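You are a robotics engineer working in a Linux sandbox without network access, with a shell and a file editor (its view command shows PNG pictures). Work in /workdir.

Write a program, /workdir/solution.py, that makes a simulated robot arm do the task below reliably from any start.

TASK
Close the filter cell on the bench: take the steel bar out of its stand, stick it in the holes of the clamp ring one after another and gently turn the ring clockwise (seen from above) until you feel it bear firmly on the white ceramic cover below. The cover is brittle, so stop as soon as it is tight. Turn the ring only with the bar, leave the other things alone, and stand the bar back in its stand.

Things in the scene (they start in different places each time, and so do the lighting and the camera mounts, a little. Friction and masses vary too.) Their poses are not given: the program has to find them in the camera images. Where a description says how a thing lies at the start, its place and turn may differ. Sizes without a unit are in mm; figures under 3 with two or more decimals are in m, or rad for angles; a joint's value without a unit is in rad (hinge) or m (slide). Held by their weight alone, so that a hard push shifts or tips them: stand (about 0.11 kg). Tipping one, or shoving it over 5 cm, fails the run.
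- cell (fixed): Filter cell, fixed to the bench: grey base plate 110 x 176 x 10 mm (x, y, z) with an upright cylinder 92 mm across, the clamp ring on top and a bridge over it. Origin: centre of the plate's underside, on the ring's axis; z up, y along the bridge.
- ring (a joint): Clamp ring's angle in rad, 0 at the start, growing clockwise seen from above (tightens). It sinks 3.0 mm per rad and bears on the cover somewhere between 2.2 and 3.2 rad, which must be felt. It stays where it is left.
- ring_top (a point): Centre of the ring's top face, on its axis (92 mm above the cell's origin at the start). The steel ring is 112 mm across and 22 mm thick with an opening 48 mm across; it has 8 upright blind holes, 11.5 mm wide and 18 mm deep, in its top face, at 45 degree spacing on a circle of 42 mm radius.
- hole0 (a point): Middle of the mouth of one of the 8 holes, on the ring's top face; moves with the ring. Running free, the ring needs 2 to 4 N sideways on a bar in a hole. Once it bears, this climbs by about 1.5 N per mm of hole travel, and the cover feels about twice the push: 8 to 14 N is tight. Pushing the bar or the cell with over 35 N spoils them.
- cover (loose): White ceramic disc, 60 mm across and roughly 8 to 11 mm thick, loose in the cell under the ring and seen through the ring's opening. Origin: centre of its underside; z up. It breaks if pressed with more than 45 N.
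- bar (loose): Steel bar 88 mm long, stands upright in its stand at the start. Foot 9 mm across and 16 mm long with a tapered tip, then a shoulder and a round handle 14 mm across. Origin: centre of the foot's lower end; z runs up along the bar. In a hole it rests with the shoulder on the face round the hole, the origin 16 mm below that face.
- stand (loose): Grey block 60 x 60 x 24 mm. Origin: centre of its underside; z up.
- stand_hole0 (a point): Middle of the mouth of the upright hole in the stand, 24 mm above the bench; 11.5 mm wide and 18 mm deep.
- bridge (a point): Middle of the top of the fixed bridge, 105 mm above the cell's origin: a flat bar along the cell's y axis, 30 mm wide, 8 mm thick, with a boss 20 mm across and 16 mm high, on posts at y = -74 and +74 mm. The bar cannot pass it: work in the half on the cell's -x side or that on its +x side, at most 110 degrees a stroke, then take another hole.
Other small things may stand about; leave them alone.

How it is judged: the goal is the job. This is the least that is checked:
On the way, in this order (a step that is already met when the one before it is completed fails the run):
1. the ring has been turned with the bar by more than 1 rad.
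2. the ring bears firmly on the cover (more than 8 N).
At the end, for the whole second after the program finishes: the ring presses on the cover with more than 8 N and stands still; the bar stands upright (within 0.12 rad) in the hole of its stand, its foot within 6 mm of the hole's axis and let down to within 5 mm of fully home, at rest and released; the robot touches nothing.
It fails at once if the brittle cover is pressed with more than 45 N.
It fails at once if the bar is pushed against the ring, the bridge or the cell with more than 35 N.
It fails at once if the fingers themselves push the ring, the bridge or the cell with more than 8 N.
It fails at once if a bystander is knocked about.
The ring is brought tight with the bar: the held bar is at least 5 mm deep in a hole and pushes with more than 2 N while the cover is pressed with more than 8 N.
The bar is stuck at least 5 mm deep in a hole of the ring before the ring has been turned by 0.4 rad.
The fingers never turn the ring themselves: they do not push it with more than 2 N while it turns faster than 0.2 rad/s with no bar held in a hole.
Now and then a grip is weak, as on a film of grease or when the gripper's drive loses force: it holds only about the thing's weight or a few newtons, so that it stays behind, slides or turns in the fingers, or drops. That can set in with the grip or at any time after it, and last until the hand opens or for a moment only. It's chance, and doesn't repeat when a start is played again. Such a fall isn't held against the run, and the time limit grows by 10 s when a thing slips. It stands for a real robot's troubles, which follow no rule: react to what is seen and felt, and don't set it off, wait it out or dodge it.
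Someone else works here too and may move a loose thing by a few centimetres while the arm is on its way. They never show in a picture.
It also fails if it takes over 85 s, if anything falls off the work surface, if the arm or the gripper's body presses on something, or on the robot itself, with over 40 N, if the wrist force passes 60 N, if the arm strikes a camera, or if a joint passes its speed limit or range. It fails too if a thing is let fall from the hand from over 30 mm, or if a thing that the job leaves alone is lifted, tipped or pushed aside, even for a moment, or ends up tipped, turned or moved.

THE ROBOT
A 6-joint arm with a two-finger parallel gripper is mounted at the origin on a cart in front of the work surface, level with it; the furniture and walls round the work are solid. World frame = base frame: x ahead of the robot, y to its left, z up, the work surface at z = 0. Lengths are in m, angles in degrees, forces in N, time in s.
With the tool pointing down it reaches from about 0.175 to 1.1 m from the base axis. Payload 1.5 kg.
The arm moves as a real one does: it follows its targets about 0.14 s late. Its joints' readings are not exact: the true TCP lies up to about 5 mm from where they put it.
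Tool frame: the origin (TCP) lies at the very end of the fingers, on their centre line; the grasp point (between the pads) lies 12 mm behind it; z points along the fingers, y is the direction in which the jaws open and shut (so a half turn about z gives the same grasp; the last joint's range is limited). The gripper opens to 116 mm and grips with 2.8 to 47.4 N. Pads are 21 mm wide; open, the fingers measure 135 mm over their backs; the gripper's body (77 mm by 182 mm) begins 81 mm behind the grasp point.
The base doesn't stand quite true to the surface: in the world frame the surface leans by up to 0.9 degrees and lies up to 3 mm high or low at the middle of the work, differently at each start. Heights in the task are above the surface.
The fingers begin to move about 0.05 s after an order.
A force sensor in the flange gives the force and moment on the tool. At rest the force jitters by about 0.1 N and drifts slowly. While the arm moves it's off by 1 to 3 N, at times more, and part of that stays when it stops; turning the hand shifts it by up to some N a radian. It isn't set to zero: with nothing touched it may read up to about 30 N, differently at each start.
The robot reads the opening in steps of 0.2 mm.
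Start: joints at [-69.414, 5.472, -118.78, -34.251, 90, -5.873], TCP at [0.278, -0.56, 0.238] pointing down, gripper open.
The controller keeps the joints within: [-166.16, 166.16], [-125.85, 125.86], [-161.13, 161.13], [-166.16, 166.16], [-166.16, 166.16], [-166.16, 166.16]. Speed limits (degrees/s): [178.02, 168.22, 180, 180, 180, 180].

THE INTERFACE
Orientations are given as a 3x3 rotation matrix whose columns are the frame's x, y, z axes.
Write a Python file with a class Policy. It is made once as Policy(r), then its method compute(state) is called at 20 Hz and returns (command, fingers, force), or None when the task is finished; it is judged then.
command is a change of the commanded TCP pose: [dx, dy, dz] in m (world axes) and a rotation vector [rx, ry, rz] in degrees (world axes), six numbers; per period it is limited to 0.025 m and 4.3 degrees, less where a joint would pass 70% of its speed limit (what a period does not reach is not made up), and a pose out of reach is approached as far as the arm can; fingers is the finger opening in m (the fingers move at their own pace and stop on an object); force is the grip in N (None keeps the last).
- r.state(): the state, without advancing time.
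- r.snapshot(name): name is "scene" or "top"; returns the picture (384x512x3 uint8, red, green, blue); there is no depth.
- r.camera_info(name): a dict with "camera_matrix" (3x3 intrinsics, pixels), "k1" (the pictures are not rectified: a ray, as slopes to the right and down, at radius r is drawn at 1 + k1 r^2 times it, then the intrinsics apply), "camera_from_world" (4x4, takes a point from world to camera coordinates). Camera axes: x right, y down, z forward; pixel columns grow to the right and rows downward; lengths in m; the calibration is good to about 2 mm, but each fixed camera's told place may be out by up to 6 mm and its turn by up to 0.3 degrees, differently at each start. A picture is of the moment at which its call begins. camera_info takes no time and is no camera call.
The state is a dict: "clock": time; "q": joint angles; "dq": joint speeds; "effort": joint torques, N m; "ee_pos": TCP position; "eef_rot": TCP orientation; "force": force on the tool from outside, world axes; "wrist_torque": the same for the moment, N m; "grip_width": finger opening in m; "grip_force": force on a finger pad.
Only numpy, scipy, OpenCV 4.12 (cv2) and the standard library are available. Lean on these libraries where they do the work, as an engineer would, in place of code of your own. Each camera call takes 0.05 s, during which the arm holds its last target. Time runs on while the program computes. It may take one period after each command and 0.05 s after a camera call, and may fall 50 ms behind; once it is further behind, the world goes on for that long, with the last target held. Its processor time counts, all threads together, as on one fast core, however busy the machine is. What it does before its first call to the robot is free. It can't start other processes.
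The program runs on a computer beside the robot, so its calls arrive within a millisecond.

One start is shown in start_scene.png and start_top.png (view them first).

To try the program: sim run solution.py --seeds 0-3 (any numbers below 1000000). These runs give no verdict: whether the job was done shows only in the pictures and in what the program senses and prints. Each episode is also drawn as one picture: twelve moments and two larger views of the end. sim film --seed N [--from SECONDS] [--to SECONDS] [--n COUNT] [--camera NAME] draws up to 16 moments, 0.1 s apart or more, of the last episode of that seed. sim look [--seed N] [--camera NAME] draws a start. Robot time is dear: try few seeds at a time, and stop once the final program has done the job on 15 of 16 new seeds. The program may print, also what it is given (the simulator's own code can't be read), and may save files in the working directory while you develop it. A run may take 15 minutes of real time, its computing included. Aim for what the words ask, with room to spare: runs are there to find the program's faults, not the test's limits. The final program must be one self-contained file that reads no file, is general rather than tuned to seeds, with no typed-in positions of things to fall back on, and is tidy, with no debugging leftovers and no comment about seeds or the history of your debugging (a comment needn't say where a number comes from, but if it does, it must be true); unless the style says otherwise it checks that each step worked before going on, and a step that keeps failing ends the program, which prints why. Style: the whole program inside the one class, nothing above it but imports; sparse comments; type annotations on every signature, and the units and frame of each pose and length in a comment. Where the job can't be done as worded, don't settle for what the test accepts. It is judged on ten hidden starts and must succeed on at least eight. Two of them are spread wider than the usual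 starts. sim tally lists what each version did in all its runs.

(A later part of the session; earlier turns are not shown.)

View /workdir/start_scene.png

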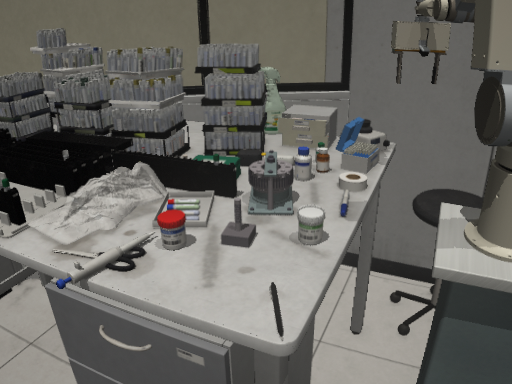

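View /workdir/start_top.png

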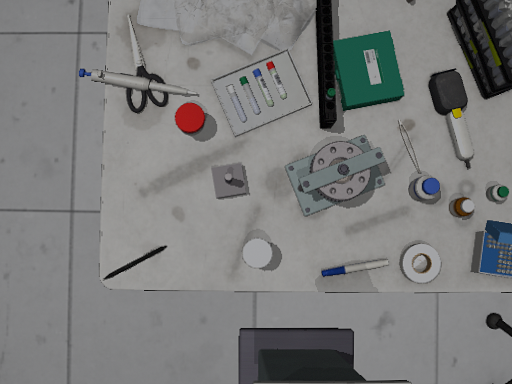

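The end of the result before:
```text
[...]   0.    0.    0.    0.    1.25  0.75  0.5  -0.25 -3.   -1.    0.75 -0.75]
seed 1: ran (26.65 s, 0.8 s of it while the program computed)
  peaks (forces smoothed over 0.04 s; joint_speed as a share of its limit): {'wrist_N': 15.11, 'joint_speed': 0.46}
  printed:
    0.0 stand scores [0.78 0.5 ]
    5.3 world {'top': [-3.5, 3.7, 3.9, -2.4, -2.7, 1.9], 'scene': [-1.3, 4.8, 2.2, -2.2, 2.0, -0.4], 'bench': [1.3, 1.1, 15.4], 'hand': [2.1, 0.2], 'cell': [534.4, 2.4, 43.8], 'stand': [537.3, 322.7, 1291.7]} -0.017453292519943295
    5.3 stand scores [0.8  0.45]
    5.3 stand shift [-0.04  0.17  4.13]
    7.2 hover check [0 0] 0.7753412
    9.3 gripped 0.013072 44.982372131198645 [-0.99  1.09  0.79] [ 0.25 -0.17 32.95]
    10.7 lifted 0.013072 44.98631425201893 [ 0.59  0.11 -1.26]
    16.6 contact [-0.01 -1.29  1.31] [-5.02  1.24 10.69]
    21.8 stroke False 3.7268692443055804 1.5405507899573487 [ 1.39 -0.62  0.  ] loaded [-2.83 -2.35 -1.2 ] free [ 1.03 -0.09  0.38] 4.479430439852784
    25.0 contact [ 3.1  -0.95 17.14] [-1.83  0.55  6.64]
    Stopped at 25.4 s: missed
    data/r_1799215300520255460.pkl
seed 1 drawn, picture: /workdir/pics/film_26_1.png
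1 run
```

```bash
cd /workdir; cat > dev/lg.py <<'E'
import sys,pickle,glob,numpy as np
np.set_printoptions(precision=1,suppress=True,linewidth=200,sign=' ')
f=sys.argv[1] if sys.argv[1]!='-' else sorted(glob.glob('data/r_*'))[-1]
d=pickle.load(open(f,'rb')); a,b,k=float(sys.argv[2]),float(sys.argv[3]),int(sys.argv[4])
c=d['world']['cell']
for l in [l for l in d['log'] if a<=l['clock']<=b][::k]:
    v=l['ee_pos'][:2]-c[:2]; R=l['eef_rot']
    print('%.2f'%l['clock'],l['ee_pos']*1e3,'err',(l['ee_pos']-l['cmd'])*1e3,'r %.1f th %.1f'%(np.hypot(*v)*1e3,np.degrees(c[2]-np.arctan2(-v[1],-v[0]))),'Ftool',R.T@l['f'],'M',R.T@l['wrist_torque']*100,'w %.1f g %.0f'%(l['grip_width']*1e3,l['grip_force']))
E
python3 dev/lg.py - 14.3 26 2
```

View /workdir/pics/film_26_1.png

```text
14.30 [505.5 -28.1 148.3] err [-1.4  0.   0.4] r 42.0 th -44.1 Ftool [-0.5 -0.   1.9] M [ 3.3 -2.8  0.4] w 13.1 g 45
14.40 [506.  -28.2 147.2] err [-0.9 -0.  -0.6] r 41.8 th -44.6 Ftool [-0.5 -0.3  0.9] M [ 1.6 -1.1 -1.8] w 13.1 g 45
14.50 [506.3 -28.3 147.4] err [-0.6 -0.1 -0.4] r 41.6 th -45.0 Ftool [-0.3 -0.5  1.7] M [ 1.9 -0.7  0.5] w 13.1 g 45
14.65 [506.3 -28.3 147.5] err [-0.6 -0.1  0.8] r 41.6 th -45.0 Ftool [-0.1  0.5 -0.2] M [ 1.5 -0.6 -0.7] w 13.1 g 45
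14.75 [506.6 -28.3 147.7] err [-0.3 -0.1  2.3] r 41.4 th -45.4 Ftool [ 0.2  0.7  0.1] M [ 2.6 -2.   0.2] w 13.1 g 45
14.85 [507.4 -28.5 148.2] err [ 0.5 -0.3  4. ] r 41.0 th -46.3 Ftool [ 0.4  0.1 -0.8] M [ 4.5 -1.5 -0.3] w 13.1 g 45
14.95 [507.9 -28.8 147.8] err [ 1.  -0.6  4.7] r 40.9 th -47.2 Ftool [ 0.   0.1 -0.2] M [ 3.1  0.9 -1.4] w 13.1 g 45
15.05 [508.2 -29.1 146.4] err [ 1.3 -0.9  4.6] r 40.9 th -47.8 Ftool [ 0.2  0.1 -0.3] M [ 2.5  0.6 -0.2] w 13.1 g 45
15.15 [508.  -29.1 144.7] err [ 1.1 -0.9  4.1] r 41.1 th -47.5 Ftool [-0.6  0.9 -0.5] M [ 0.2  0.2 -0.3] w 13.1 g 45
15.25 [507.3 -28.9 142.8] err [ 0.4 -0.7  3.3] r 41.4 th -46.6 Ftool [ 0.4  0.6  0.4] M [ 2.1 -4.4 -1.8] w 13.1 g 45
15.35 [507.1 -28.9 141.3] err [ 0.2 -0.7  3.1] r 41.5 th -46.4 Ftool [ 0.3  1.1 -0.3] M [ 0.6 -3.5  0.1] w 13.1 g 45
15.45 [507.2 -28.9 140.2] err [ 0.3 -0.7  3.2] r 41.4 th -46.5 Ftool [-0.8  1.1 -1.3] M [  0.4 -30.3  -0.5] w 13.1 g 45
15.55 [507.1 -28.9 138.9] err [ 0.2 -0.7  3.1] r 41.5 th -46.4 Ftool [-1.3  0.7 -1.2] M [  0.5 -41.1   0.9] w 13.1 g 45
15.65 [507.  -28.9 137.7] err [ 0.2 -0.6  3. ] r 41.5 th -46.3 Ftool [-1.8  0.6 -1. ] M [  2.1 -47.7  -0.6] w 13.1 g 45
15.75 [507.  -28.9 136.4] err [ 0.2 -0.5  3. ] r 41.6 th -46.3 Ftool [-1.5 -0.1 -1.1] M [  1.3 -49.7   0.5] w 13.1 g 45
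15.85 [507.  -28.9 135.2] err [ 0.2 -0.4  3. ] r 41.6 th -46.3 Ftool [-1.7  0.2 -1.6] M [  1.  -51.3  -0. ] w 13.1 g 45
15.95 [507.  -28.9 134. ] err [ 0.3 -0.3  3. ] r 41.6 th -46.2 Ftool [-2.1  0.4 -1.7] M [ -0.1 -53.1   1. ] w 13.1 g 45
16.05 [506.9 -28.9 132.8] err [ 0.4 -0.1  3. ] r 41.6 th -46.2 Ftool [-2.3  0.2 -1.8] M [  2.4 -50.8   1.6] w 13.1 g 45
16.15 [506.9 -28.9 131.7] err [ 0.4  0.1  3. ] r 41.6 th -46.1 Ftool [-1.9  0.8 -1.8] M [  0.7 -48.7   0.8] w 13.1 g 45
16.25 [506.8 -28.8 130.4] err [ 0.4  0.3  3. ] r 41.7 th -46.0 Ftool [-1.7  0.3 -1.6] M [  0.6 -43.6  -0.5] w 13.1 g 45
16.35 [506.7 -29.  129.2] err [ 0.3  0.1  3. ] r 41.9 th -46.1 Ftool [-0.4  0.5 -0.7] M [ 2.5 -7.2  2.6] w 13.1 g 45
16.45 [506.6 -29.3 128. ] err [ 0.2 -0.2  3. ] r 42.2 th -46.3 Ftool [ 0.3  0.7 -0.6] M [ 0.3 -1.1  0.1] w 13.1 g 45
16.55 [506.9 -29.5 127.1] err [ 0.5 -0.4 -2. ] r 42.1 th -46.7 Ftool [ -2.5  -4.5 -10.7] M [122.3 -63.2  -2.5] w 13.1 g 45
16.65 [507.3 -29.6 127. ] err [ 0.9 -0.5 -2.2] r 41.9 th -47.2 Ftool [ -4.2  -5.  -15.3] M [ 134.  -112.2   -5.2] w 13.1 g 45
16.75 [507.3 -29.6 127.3] err [ 0.9 -0.5 -1.9] r 41.9 th -47.2 Ftool [-0.4  0.1 -2.8] M [  2.3 -17.3  -1.8] w 13.1 g 45
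16.85 [506.7 -29.4 127.3] err [ 0.3 -0.3 -1.8] r 42.2 th -46.4 Ftool [ 1.   1.2 -2. ] M [-19.6  13.8  -0.3] w 13.1 g 45
17.00 [505.7 -29.3 127.8] err [-0.7 -1.5 -1.3] r 42.7 th -45.3 Ftool [ 0.2  0.9 -0.3] M [-13.6  -2.5  -0.4] w 13.1 g 45
17.10 [505.7 -29.3 128.4] err [ 0.3 -2.5 -0.6] r 42.7 th -45.4 Ftool [ 0.4  0.7  0. ] M [-9.3 -1.8 -1.6] w 13.1 g 45
17.20 [505.8 -29.3 129. ] err [ 1.8 -4.1  0.1] r 42.6 th -45.4 Ftool [ 0.8 -0.   0.4] M [ 1.5 -1.8 -1.3] w 13.1 g 45
17.30 [506.2 -29.3 130.2] err [ 4.  -6.4  1.5] r 42.4 th -45.8 Ftool [ 0.2  1.1  0.2] M [ 2.  -2.9  0.8] w 13.1 g 45
17.40 [505.5 -28.8 130.8] err [ 5.  -8.4  2.2] r 42.5 th -44.7 Ftool [ 0.3  5.4  1.6] M [-104.3    6.8   -0.2] w 13.1 g 45
17.50 [503.8 -27.1 130.7] err [ 4.8 -9.1  2.3] r 42.5 th -41.4 Ftool [ 1.2  5.2  2. ] M [-107.9    4.     1.5] w 13.1 g 45
17.60 [501.9 -24.7 130.4] err [ 4.3 -9.4  2.2] r 42.2 th -37.3 Ftool [ 0.5  4.4 -0.6] M [-101.9   -3.7    0.3] w 13.1 g 45
17.70 [500.3 -22.1 130.1] err [ 3.8 -9.6  2.2] r 42.0 th -33.2 Ftool [ 1.1  3.3 -0.2] M [-96.8 -16.4   1.4] w 13.1 g 45
17.80 [498.9 -19.6 129.9] err [ 3.3 -9.9  2.1] r 41.8 th -29.2 Ftool [-0.4  4.3 -2.5] M [-100.5  -27.9   -1.3] w 13.1 g 45
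17.90 [497.5 -16.8 129.6] err [  2.7 -10.1   2. ] r 41.5 th -25.0 Ftool [ 0.6  4.2 -2.6] M [-102.2  -25.9    1.8] w 13.1 g 45
18.00 [496.4 -13.9 129.2] err [  2.2 -10.1   1.9] r 41.3 th -20.7 Ftool [-0.1  4.3 -2.9] M [-100.9  -21.8    0. ] w 13.1 g 45
18.10 [495.5 -10.9 128.9] err [  1.6 -10.1   1.8] r 41.1 th -16.4 Ftool [ 1.4  4.7 -2.7] M [-100.   -12.7    2.6] w 13.1 g 45
18.20 [494.9  -8.  128.6] err [  1.1 -10.2   1.7] r 40.8 th -12.2 Ftool [ 0.8  4.7 -3.1] M [-99.7 -23.2   0.7] w 13.1 g 45
18.30 [494.5  -5.  128.3] err [  0.6 -10.1   1.6] r 40.6 th -7.9 Ftool [ 0.7  3.7 -2.5] M [-99.9 -21.9   2. ] w 13.1 g 45
18.40 [494.2  -2.  128.1] err [ -0.  -10.1   1.6] r 40.4 th -3.7 Ftool [ 0.9  4.6 -2. ] M [-101.2  -26.1    3.2] w 13.1 g 45
18.50 [ 494.    1.  128.] err [ -0.7 -10.1   1.7] r 40.4 th 0.6 Ftool [-0.2  3.9 -0.5] M [-104.1  -11.4    4.5] w 13.1 g 45
18.60 [ 494.     4.   127.9] err [ -1.5 -10.    1.8] r 40.4 th 4.9 Ftool [ 1.2  4.2  2.4] M [-109.9   16.7    4.2] w 13.1 g 45
18.70 [ 494.    7.  128.] err [-2.5 -9.8  2.1] r 40.6 th 9.0 Ftool [ 2.8  4.4  2.2] M [-108.7   37.4    3. ] w 13.1 g 45
18.80 [ 494.2    9.9  128.1] err [-3.8 -9.5  2.4] r 40.9 th 13.2 Ftool [ 3.2  3.6  1.4] M [-105.3   46.5    2.6] w 13.1 g 45
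18.90 [ 494.5   12.8  127.5] err [-5.2 -9.2  2.1] r 41.2 th 17.2 Ftool [ 3.4  4.4 -3.4] M [-94.8  52.6   3.3] w 13.1 g 45
19.00 [ 494.3   15.6  126.1] err [-7.3 -8.7  0.9] r 42.2 th 20.8 Ftool [ 2.   3.4 -2. ] M [-96.1  38.1   3. ] w 13.1 g 45
19.10 [ 495.5   18.2  125.4] err [-7.9 -8.5  0.5] r 41.9 th 24.7 Ftool [ 0.6  3.  -2.2] M [-93.1  -4.9   1.5] w 13.1 g 45
19.20 [ 497.    20.7  124.9] err [-8.3 -8.4  0.2] r 41.6 th 28.6 Ftool [ 0.2  3.9 -2.7] M [-98.4 -12.4   0.7] w 13.1 g 45
19.30 [ 498.5   23.2  124.4] err [-8.8 -8.1 -0. ] r 41.4 th 32.6 Ftool [ 0.3  3.5 -1.4] M [-97.5 -21.8  -0.6] w 13.1 g 45
19.40 [ 500.3   25.5  124. ] err [-8.1 -6.8 -0.3] r 41.2 th 36.7 Ftool [ 1.5  3.7 -1.9] M [-97.1 -21.3   0.3] w 13.1 g 45
19.50 [ 502.2   27.6  123.7] err [-6.3 -4.7 -0.6] r 40.9 th 40.6 Ftool [-0.4  2.5 -2.4] M [-81.4 -22.5   1.9] w 13.1 g 45
19.60 [ 503.2   28.7  123.6] err [-5.2 -3.7 -0.7] r 40.8 th 42.6 Ftool [-0.3  3.4 -2. ] M [-93.5 -25.6   2.5] w 13.1 g 45
19.70 [ 504.2   29.6  123.6] err [-4.2 -2.8 -0.7] r 40.6 th 44.5 Ftool [-0.7  4.4  0.4] M [-101.7  -32.6    2.9] w 13.1 g 45
19.80 [ 505.3   30.5  123.6] err [-3.1 -1.8 -0.7] r 40.4 th 46.5 Ftool [ 0.4  3.4  1.8] M [-96.4 -27.6   0.4] w 13.1 g 45
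19.90 [ 506.5   31.1  124. ] err [-1.7 -1.  -0.3] r 40.1 th 48.4 Ftool [ 0.   3.3  2.4] M [-94.4 -22.1   2.3] w 13.1 g 45
20.00 [ 507.3   31.5  124.4] err [-0.5 -0.2  0.1] r 39.8 th 49.7 Ftool [-0.3  2.8  2.8] M [-87.6 -27.1   2.2] w 13.1 g 45
20.10 [ 507.4   31.6  124.4] err [-0.   0.1  0.1] r 39.8 th 49.8 Ftool [-0.5  3.4  3.5] M [-97.7 -32.9   0.7] w 13.1 g 45
20.20 [ 507.5   31.6  124.5] err [ 0.6  0.4  0.2] r 39.7 th 49.9 Ftool [-0.9  3.2  3. ] M [-96.1 -41.5  -0.4] w 13.1 g 45
20.30 [ 507.6   31.6  124.5] err [ 1.2  0.7  0.2] r 39.6 th 50.0 Ftool [-1.   3.5  3.9] M [-94.9 -46.5   3.1] w 13.1 g 45
20.40 [ 507.7   31.6  124.6] err [ 1.8  1.   0.3] r 39.6 th 50.1 Ftool [-1.1  3.6  3.9] M [-96.9 -50.4   3.1] w 13.1 g 45
20.50 [ 507.8   31.6  124.7] err [ 2.4  1.2  0.4] r 39.5 th 50.2 Ftool [-1.2  3.3  3.9] M [-98.  -55.5   1.5] w 13.1 g 45
20.60 [ 507.9   31.6  125. ] err [ 3.2  1.5  0.7] r 39.4 th 50.3 Ftool [-1.7  3.8  4.1] M [-100.5  -65.     1. ] w 13.1 g 45
20.70 [ 507.8   31.6  125.9] err [ 3.6  1.7  1.6] r 39.5 th 50.3 Ftool [-0.7  2.1  2.1] M [-67.1 -50.6   2.6] w 13.1 g 45
20.80 [ 507.5   31.4  126.7] err [ 3.2  1.5 -0.6] r 39.6 th 49.7 Ftool [-0.5 -0.   0.7] M [  2.4 -47.1   2.4] w 13.1 g 45
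20.90 [ 507.2   30.8  127.8] err [ 3.   0.9 -2.5] r 39.3 th 48.8 Ftool [-1.4  0.4  2.4] M [  2.1 -78.9   0.9] w 13.1 g 45
21.00 [ 506.7   30.3  130.1] err [ 2.5  0.3 -3.2] r 39.3 th 47.8 Ftool [-1.  -1.7  0.7] M [ 10.3 -43.9   1.7] w 13.1 g 45
21.10 [ 505.6   29.9  132.5] err [ 1.4 -0.2 -3.8] r 39.8 th 46.2 Ftool [ 1.4 -0.8 -0. ] M [-0.3 -1.6  0.2] w 13.1 g 45
21.20 [ 504.2   29.9  134.6] err [-0.4 -0.3 -4.7] r 40.8 th 44.9 Ftool [ 1.7 -5.   2.9] M [95.8 16.5 -1.5] w 13.1 g 45
21.30 [ 503.    30.   136.6] err [-2.5 -0.6 -5.7] r 41.8 th 43.8 Ftool [ 1.3 -4.7  0.2] M [90.1 16.2 -0.4] w 13.1 g 45
21.40 [ 502.4   29.7  138.7] err [-3.4 -1.  -6.6] r 42.0 th 43.1 Ftool [ 0.8 -0.2 -0.2] M [-3.6 -0.7  0. ] w 13.1 g 45
21.50 [ 503.8   29.6  142. ] err [-2.1 -1.1 -3.3] r 40.9 th 44.2 Ftool [ 0.1 -0.5  0.1] M [ 1.3 -0.6  1.5] w 13.1 g 45
21.60 [ 505.5   29.5  145.3] err [-0.4 -1.2 -0. ] r 39.6 th 45.7 Ftool [ 0.9 -0.4 -0.4] M [ 0.8 -0.3 -0. ] w 13.1 g 45
21.70 [ 506.    29.5  146.1] err [ 0.1 -1.3  0.8] r 39.3 th 46.1 Ftool [ 0.8 -0.6 -0.5] M [ 3.1 -1.   1.4] w 13.1 g 45
21.80 [ 505.8   29.5  146. ] err [-0.1 -0.8  0.7] r 39.4 th 46.0 Ftool [ 0.7 -0.9 -0.4] M [ 2.7 -1.   1.6] w 13.1 g 45
21.90 [ 505.8   29.5  146. ] err [-0.1  0.4  0.8] r 39.4 th 46.0 Ftool [ 0.6 -0.6 -0.4] M [ 0.4 -1.6  2.3] w 13.1 g 45
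22.00 [ 505.8   29.5  146. ] err [-0.2  2.4  0.8] r 39.4 th 46.0 Ftool [ 0.7 -0.5  0.5] M [ 0.9 -1.8  1.4] w 13.1 g 45
22.10 [ 505.8   29.3  146. ] err [-0.4  5.   0.9] r 39.3 th 45.8 Ftool [ 0.3 -1.6 -0.4] M [ 1.8 -2.7  2.1] w 13.1 g 45
22.20 [ 505.9   27.8  146.1] err [-0.5  6.8  1.1] r 38.1 th 44.2 Ftool [ 0.9 -0.6 -0.3] M [ 1.5 -1.8  3.3] w 13.1 g 45
22.30 [ 506.   25.  146.] err [-0.6  8.   1.2] r 36.3 th 41.2 Ftool [ 1.1 -1.4 -0.7] M [ 0.3  0.1  1.9] w 13.1 g 45
22.40 [ 506.2   21.6  146. ] err [-0.6  8.9  1.3] r 34.1 th 36.8 Ftool [ 0.1 -1.1 -0.2] M [ 2.6 -2.2  1.1] w 13.1 g 45
22.50 [ 506.4   17.6  146. ] err [-0.7  9.6  1.5] r 31.9 th 31.0 Ftool [ 0.   0.3 -1.1] M [ 2.6 -2.3  2.2] w 13.1 g 45
22.60 [ 506.5   13.1  146. ] err [-0.9 10.1  1.7] r 29.9 th 23.6 Ftool [ 0.7 -1.7 -0.9] M [ 0.8 -4.5  0.9] w 13.1 g 45
22.70 [ 506.6    8.4  146. ] err [-1.1 10.3  1.8] r 28.4 th 14.7 Ftool [ 1.   1.1 -0.5] M [ 1.3 -3.1  1. ] w 13.1 g 45
22.80 [ 506.6    3.4  146. ] err [-1.3 10.3  2. ] r 27.8 th 4.6 Ftool [ 0.1 -1.1 -0.5] M [ 3.4 -1.2  1.9] w 13.1 g 45
22.90 [507.1  -1.6 146.4] err [-1.  10.   2.6] r 27.5 th -5.8 Ftool [ 1.8  0.  -0.8] M [ 2.4 -1.8  1.8] w 13.1 g 45
23.00 [507.7  -6.6 146.9] err [-0.7  9.4  3.2] r 28.1 th -16.1 Ftool [ 1.  -0.7 -1.4] M [ 0.6 -0.9  0.3] w 13.1 g 45
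23.10 [508.  -11.3 147.1] err [-0.6  8.6  3.6] r 29.7 th -24.9 Ftool [ 0.1 -0.8  1.4] M [ 1.5 -3.1  1.2] w 13.1 g 45
23.20 [508.1 -15.7 146.8] err [-0.7  7.6  3.4] r 31.9 th -32.0 Ftool [ 2.5  0.6 -0.2] M [ 3.  -1.   0.2] w 13.1 g 45
23.30 [508.2 -19.5 146.5] err [-0.7  6.5  3.2] r 34.1 th -37.5 Ftool [ 1.   0.1 -1.4] M [ 2.1  0.4 -0.3] w 13.1 g 45
23.40 [508.4 -22.9 146.4] err [-0.7  5.2  3.2] r 36.2 th -41.7 Ftool [ 0.1  0.7 -0.3] M [ 2.7 -1.7  1.8] w 13.1 g 45
23.50 [508.5 -25.5 146.3] err [-0.6  3.7  3.1] r 38.1 th -44.7 Ftool [ 0.2  0.7  0.3] M [ 2.2 -1.2 -1.3] w 13.1 g 45
23.60 [508.6 -27.5 146.2] err [-0.6  2.2  3. ] r 39.5 th -46.7 Ftool [ 0.4  0.6 -0.6] M [ 2.6 -2.4  0.5] w 13.1 g 45
23.70 [508.7 -28.6 146.2] err [-0.5  1.1  3. ] r 40.3 th -47.8 Ftool [ 1.1  0.8  0. ] M [ 0.7 -1.1  0.5] w 13.1 g 45
23.80 [508.5 -29.1 145.5] err [-0.6  0.6  2.3] r 40.7 th -48.1 Ftool [ 0.4  1.1 -0.3] M [ 0.3 -0.7  0.4] w 13.1 g 45
23.90 [508.8 -29.5 144.8] err [-0.4  0.2  1.6] r 40.9 th -48.7 Ftool [ 0.4  1.  -0.4] M [ 1.2 -0.9  0.2] w 13.1 g 45
24.00 [508.9 -29.7 144.2] err [-0.3 -0.1  1. ] r 41.0 th -49.0 Ftool [ 1.2  0.5 -0.2] M [ 2.4 -0.5  1.1] w 13.1 g 45
24.10 [509.  -29.9 144. ] err [-0.2 -0.2  0.8] r 41.1 th -49.3 Ftool [ 0.1  0.7 -0.2] M [ 2.3 -1.7  0.1] w 13.1 g 45
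24.25 [509.1 -30.1 143.9] err [-0.  -0.4  1.9] r 41.1 th -49.6 Ftool [ 0.2 -0.  -0.3] M [ 1.  -1.3 -0.6] w 13.1 g 45
24.35 [509.3 -30.1 143.8] err [ 0.2 -0.5  3. ] r 41.0 th -49.9 Ftool [-0.3  0.1 -0.6] M [ 2.7 -1.8 -0.2] w 13.1 g 45
24.45 [509.7 -30.2 143. ] err [ 0.6 -0.5  3.4] r 40.8 th -50.4 Ftool [-0.  -0.3 -0.5] M [ 2.5 -1.5 -1.5] w 13.1 g 45
24.55 [510.2 -30.3 142.1] err [ 1.  -0.7  3.7] r 40.7 th -51.0 Ftool [ 0.3  0.   0.2] M [ 5.  -0.9  0.2] w 13.1 g 45
24.65 [510.6 -30.4 141.2] err [ 1.4 -0.7  4. ] r 40.5 th -51.5 Ftool [ 0.7 -0.3  0.1] M [ 2.9 -3.6 -1.1] w 13.1 g 45
24.75 [511.1 -30.5 140.3] err [ 1.9 -0.8  4.3] r 40.3 th -52.1 Ftool [ 0.7 -0.2  0.2] M [ 1.4 -1.4 -1.3] w 13.1 g 45
24.85 [511.5 -30.5 139.5] err [ 2.3 -0.9  4.7] r 40.1 th -52.7 Ftool [ 0.1  0.3 -0.7] M [ 1.5 -0.9  0.7] w 13.1 g 45
24.95 [511.9 -30.6 138.7] err [ 2.8 -0.9  5.1] r 39.9 th -53.3 Ftool [ 0.4  0.  -0.1] M [ 4.1 -1.8 -0.3] w 13.1 g 45
25.05 [512.6 -30.6 138.1] err [ 3.4 -0.9 -2.2] r 39.5 th -54.0 Ftool [ -2.1  -4.4 -13.1] M [125.5 -60.9  -0.9] w 13.1 g 45
25.15 [512.3 -30.6 138.4] err [ 3.2 -1.  -1.9] r 39.7 th -53.8 Ftool [ 0.1  0.3 -1.6] M [ 4.9 -9.8  0.8] w 13.1 g 45
25.25 [510.8 -30.3 139.1] err [ 1.6 -0.7 -1.3] r 40.3 th -51.7 Ftool [ 0.4 -0.3 -0.5] M [ 3.5 -2.2 -1. ] w 13.1 g 45
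25.35 [510.4 -30.3 140.1] err [ 1.3 -0.6 -0.2] r 40.5 th -51.2 Ftool [ 0.2 -0.  -0.2] M [ 3.4 -2.9 -0.5] w 13.1 g 45
```

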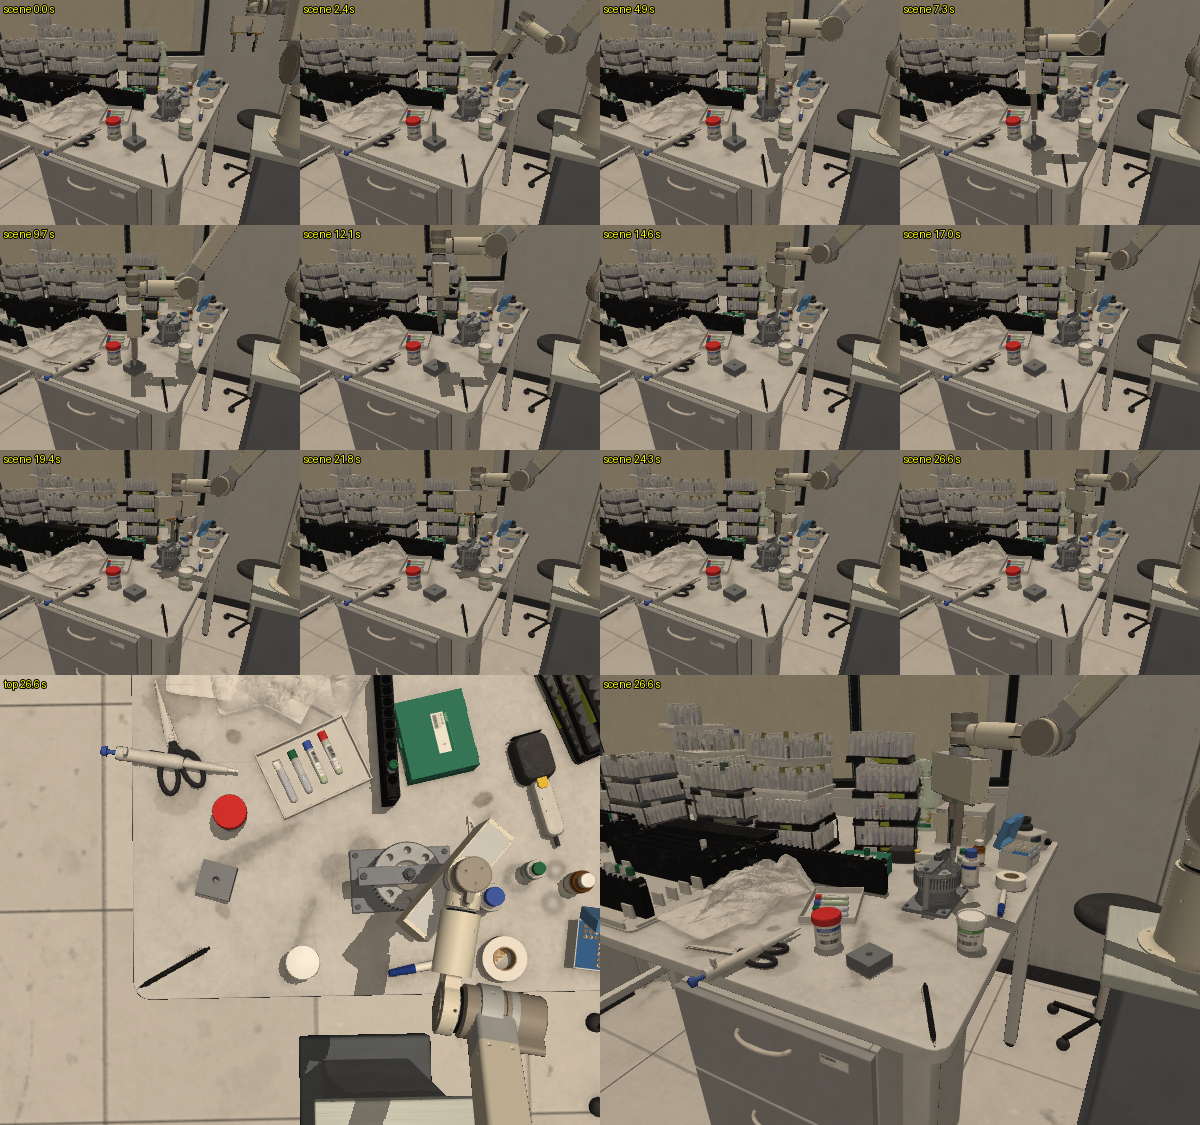

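```bash
cd /workdir; cat > dev/kin.py <<'E'
import pickle,glob,numpy as np,cv2
from scipy.optimize import least_squares
from scipy.spatial.transform import Rotation as Ro
np.set_printoptions(precision=4,suppress=True,linewidth=200)
d=pickle.load(open(sorted(glob.glob('data/r_*'))[0],'rb')); L=d['log']; L2=pickle.load(open('data/p2.pkl','rb'))['log']
A=L[::4]+L2[::4]
Q=np.radians([l['q'] for l in A]); Pp=np.array([l['ee_pos'] for l in A]); Rr=np.array([l['eef_rot'] for l in A])
# angular jacobian by regression near one pose
dq=np.diff(np.radians([l['q'] for l in L2]),axis=0); RR=np.array([l['eef_rot'] for l in L2])
def fk(x,Q):
    R=Ro.identity(len(Q)); p=np.zeros((len(Q),3))
    for j in range(6):
        p=p+R.apply(x[6*j:6*j+3]); a=x[6*j+3:6*j+6]; R=R*Ro.from_rotvec(np.outer(Q[:,j],a/np.linalg.norm(a)))
    return p+R.apply(x[36:39]),R*Ro.from_rotvec(x[39:42])
def res(x):
    p,R=fk(x,Q); return np.r_[(p-Pp).ravel(),(R*Ro.from_matrix(Rr).inv()).as_rotvec().ravel()*.3,1e-4*x[:39]]
best=None; rng=np.random.default_rng(0)
for t in range(30):
    x=rng.normal(size=42)*.1
    s=rng.choice([-1,1],6)
    for j,a in enumerate([(0,0,1),(0,1,0),(0,1,0),(0,1,0),[(0,0,1),(1,0,0)][t%2],[(0,1,0),(0,0,1),(1,0,0)][t%3]]): x[6*j+3:6*j+6]=np.array(a)*(s[j] if j else 1)
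    x[39:]=Ro.random(random_state=t).as_rotvec()
    f=least_squares(res,x,max_nfev=40)
    if best is None or f.cost<best.cost: best=f; print(t,f.cost)
    if f.cost<1e-5: break
x=best.x; print(x.reshape(-1,6)); print(np.abs(res(x)[:-39]).max()); np.save('data/kin.npy',x)
E
OMP_NUM_THREADS=1 python3 dev/kin.py
```

```text
0 0.014182089422676727
1 2.562496898932036e-05
2 2.7672422598401136e-09
[[-0.     -0.      0.1439  0.     -0.      0.0051]
 [ 0.      0.0165  0.1432  0.      0.016  -0.    ]
 [ 0.      0.016   0.4728 -0.     -0.0068  0.    ]
 [-0.      0.0162  0.4937  0.      0.0087 -0.    ]
 [-0.      0.0152  0.0847 -0.      0.      0.0068]
 [ 0.     -0.1224  0.0839 -0.     -0.0102  0.    ]
 [ 0.     -0.1189  0.     -2.4184  2.4184 -2.4184]]
3.820092503437067e-08
```

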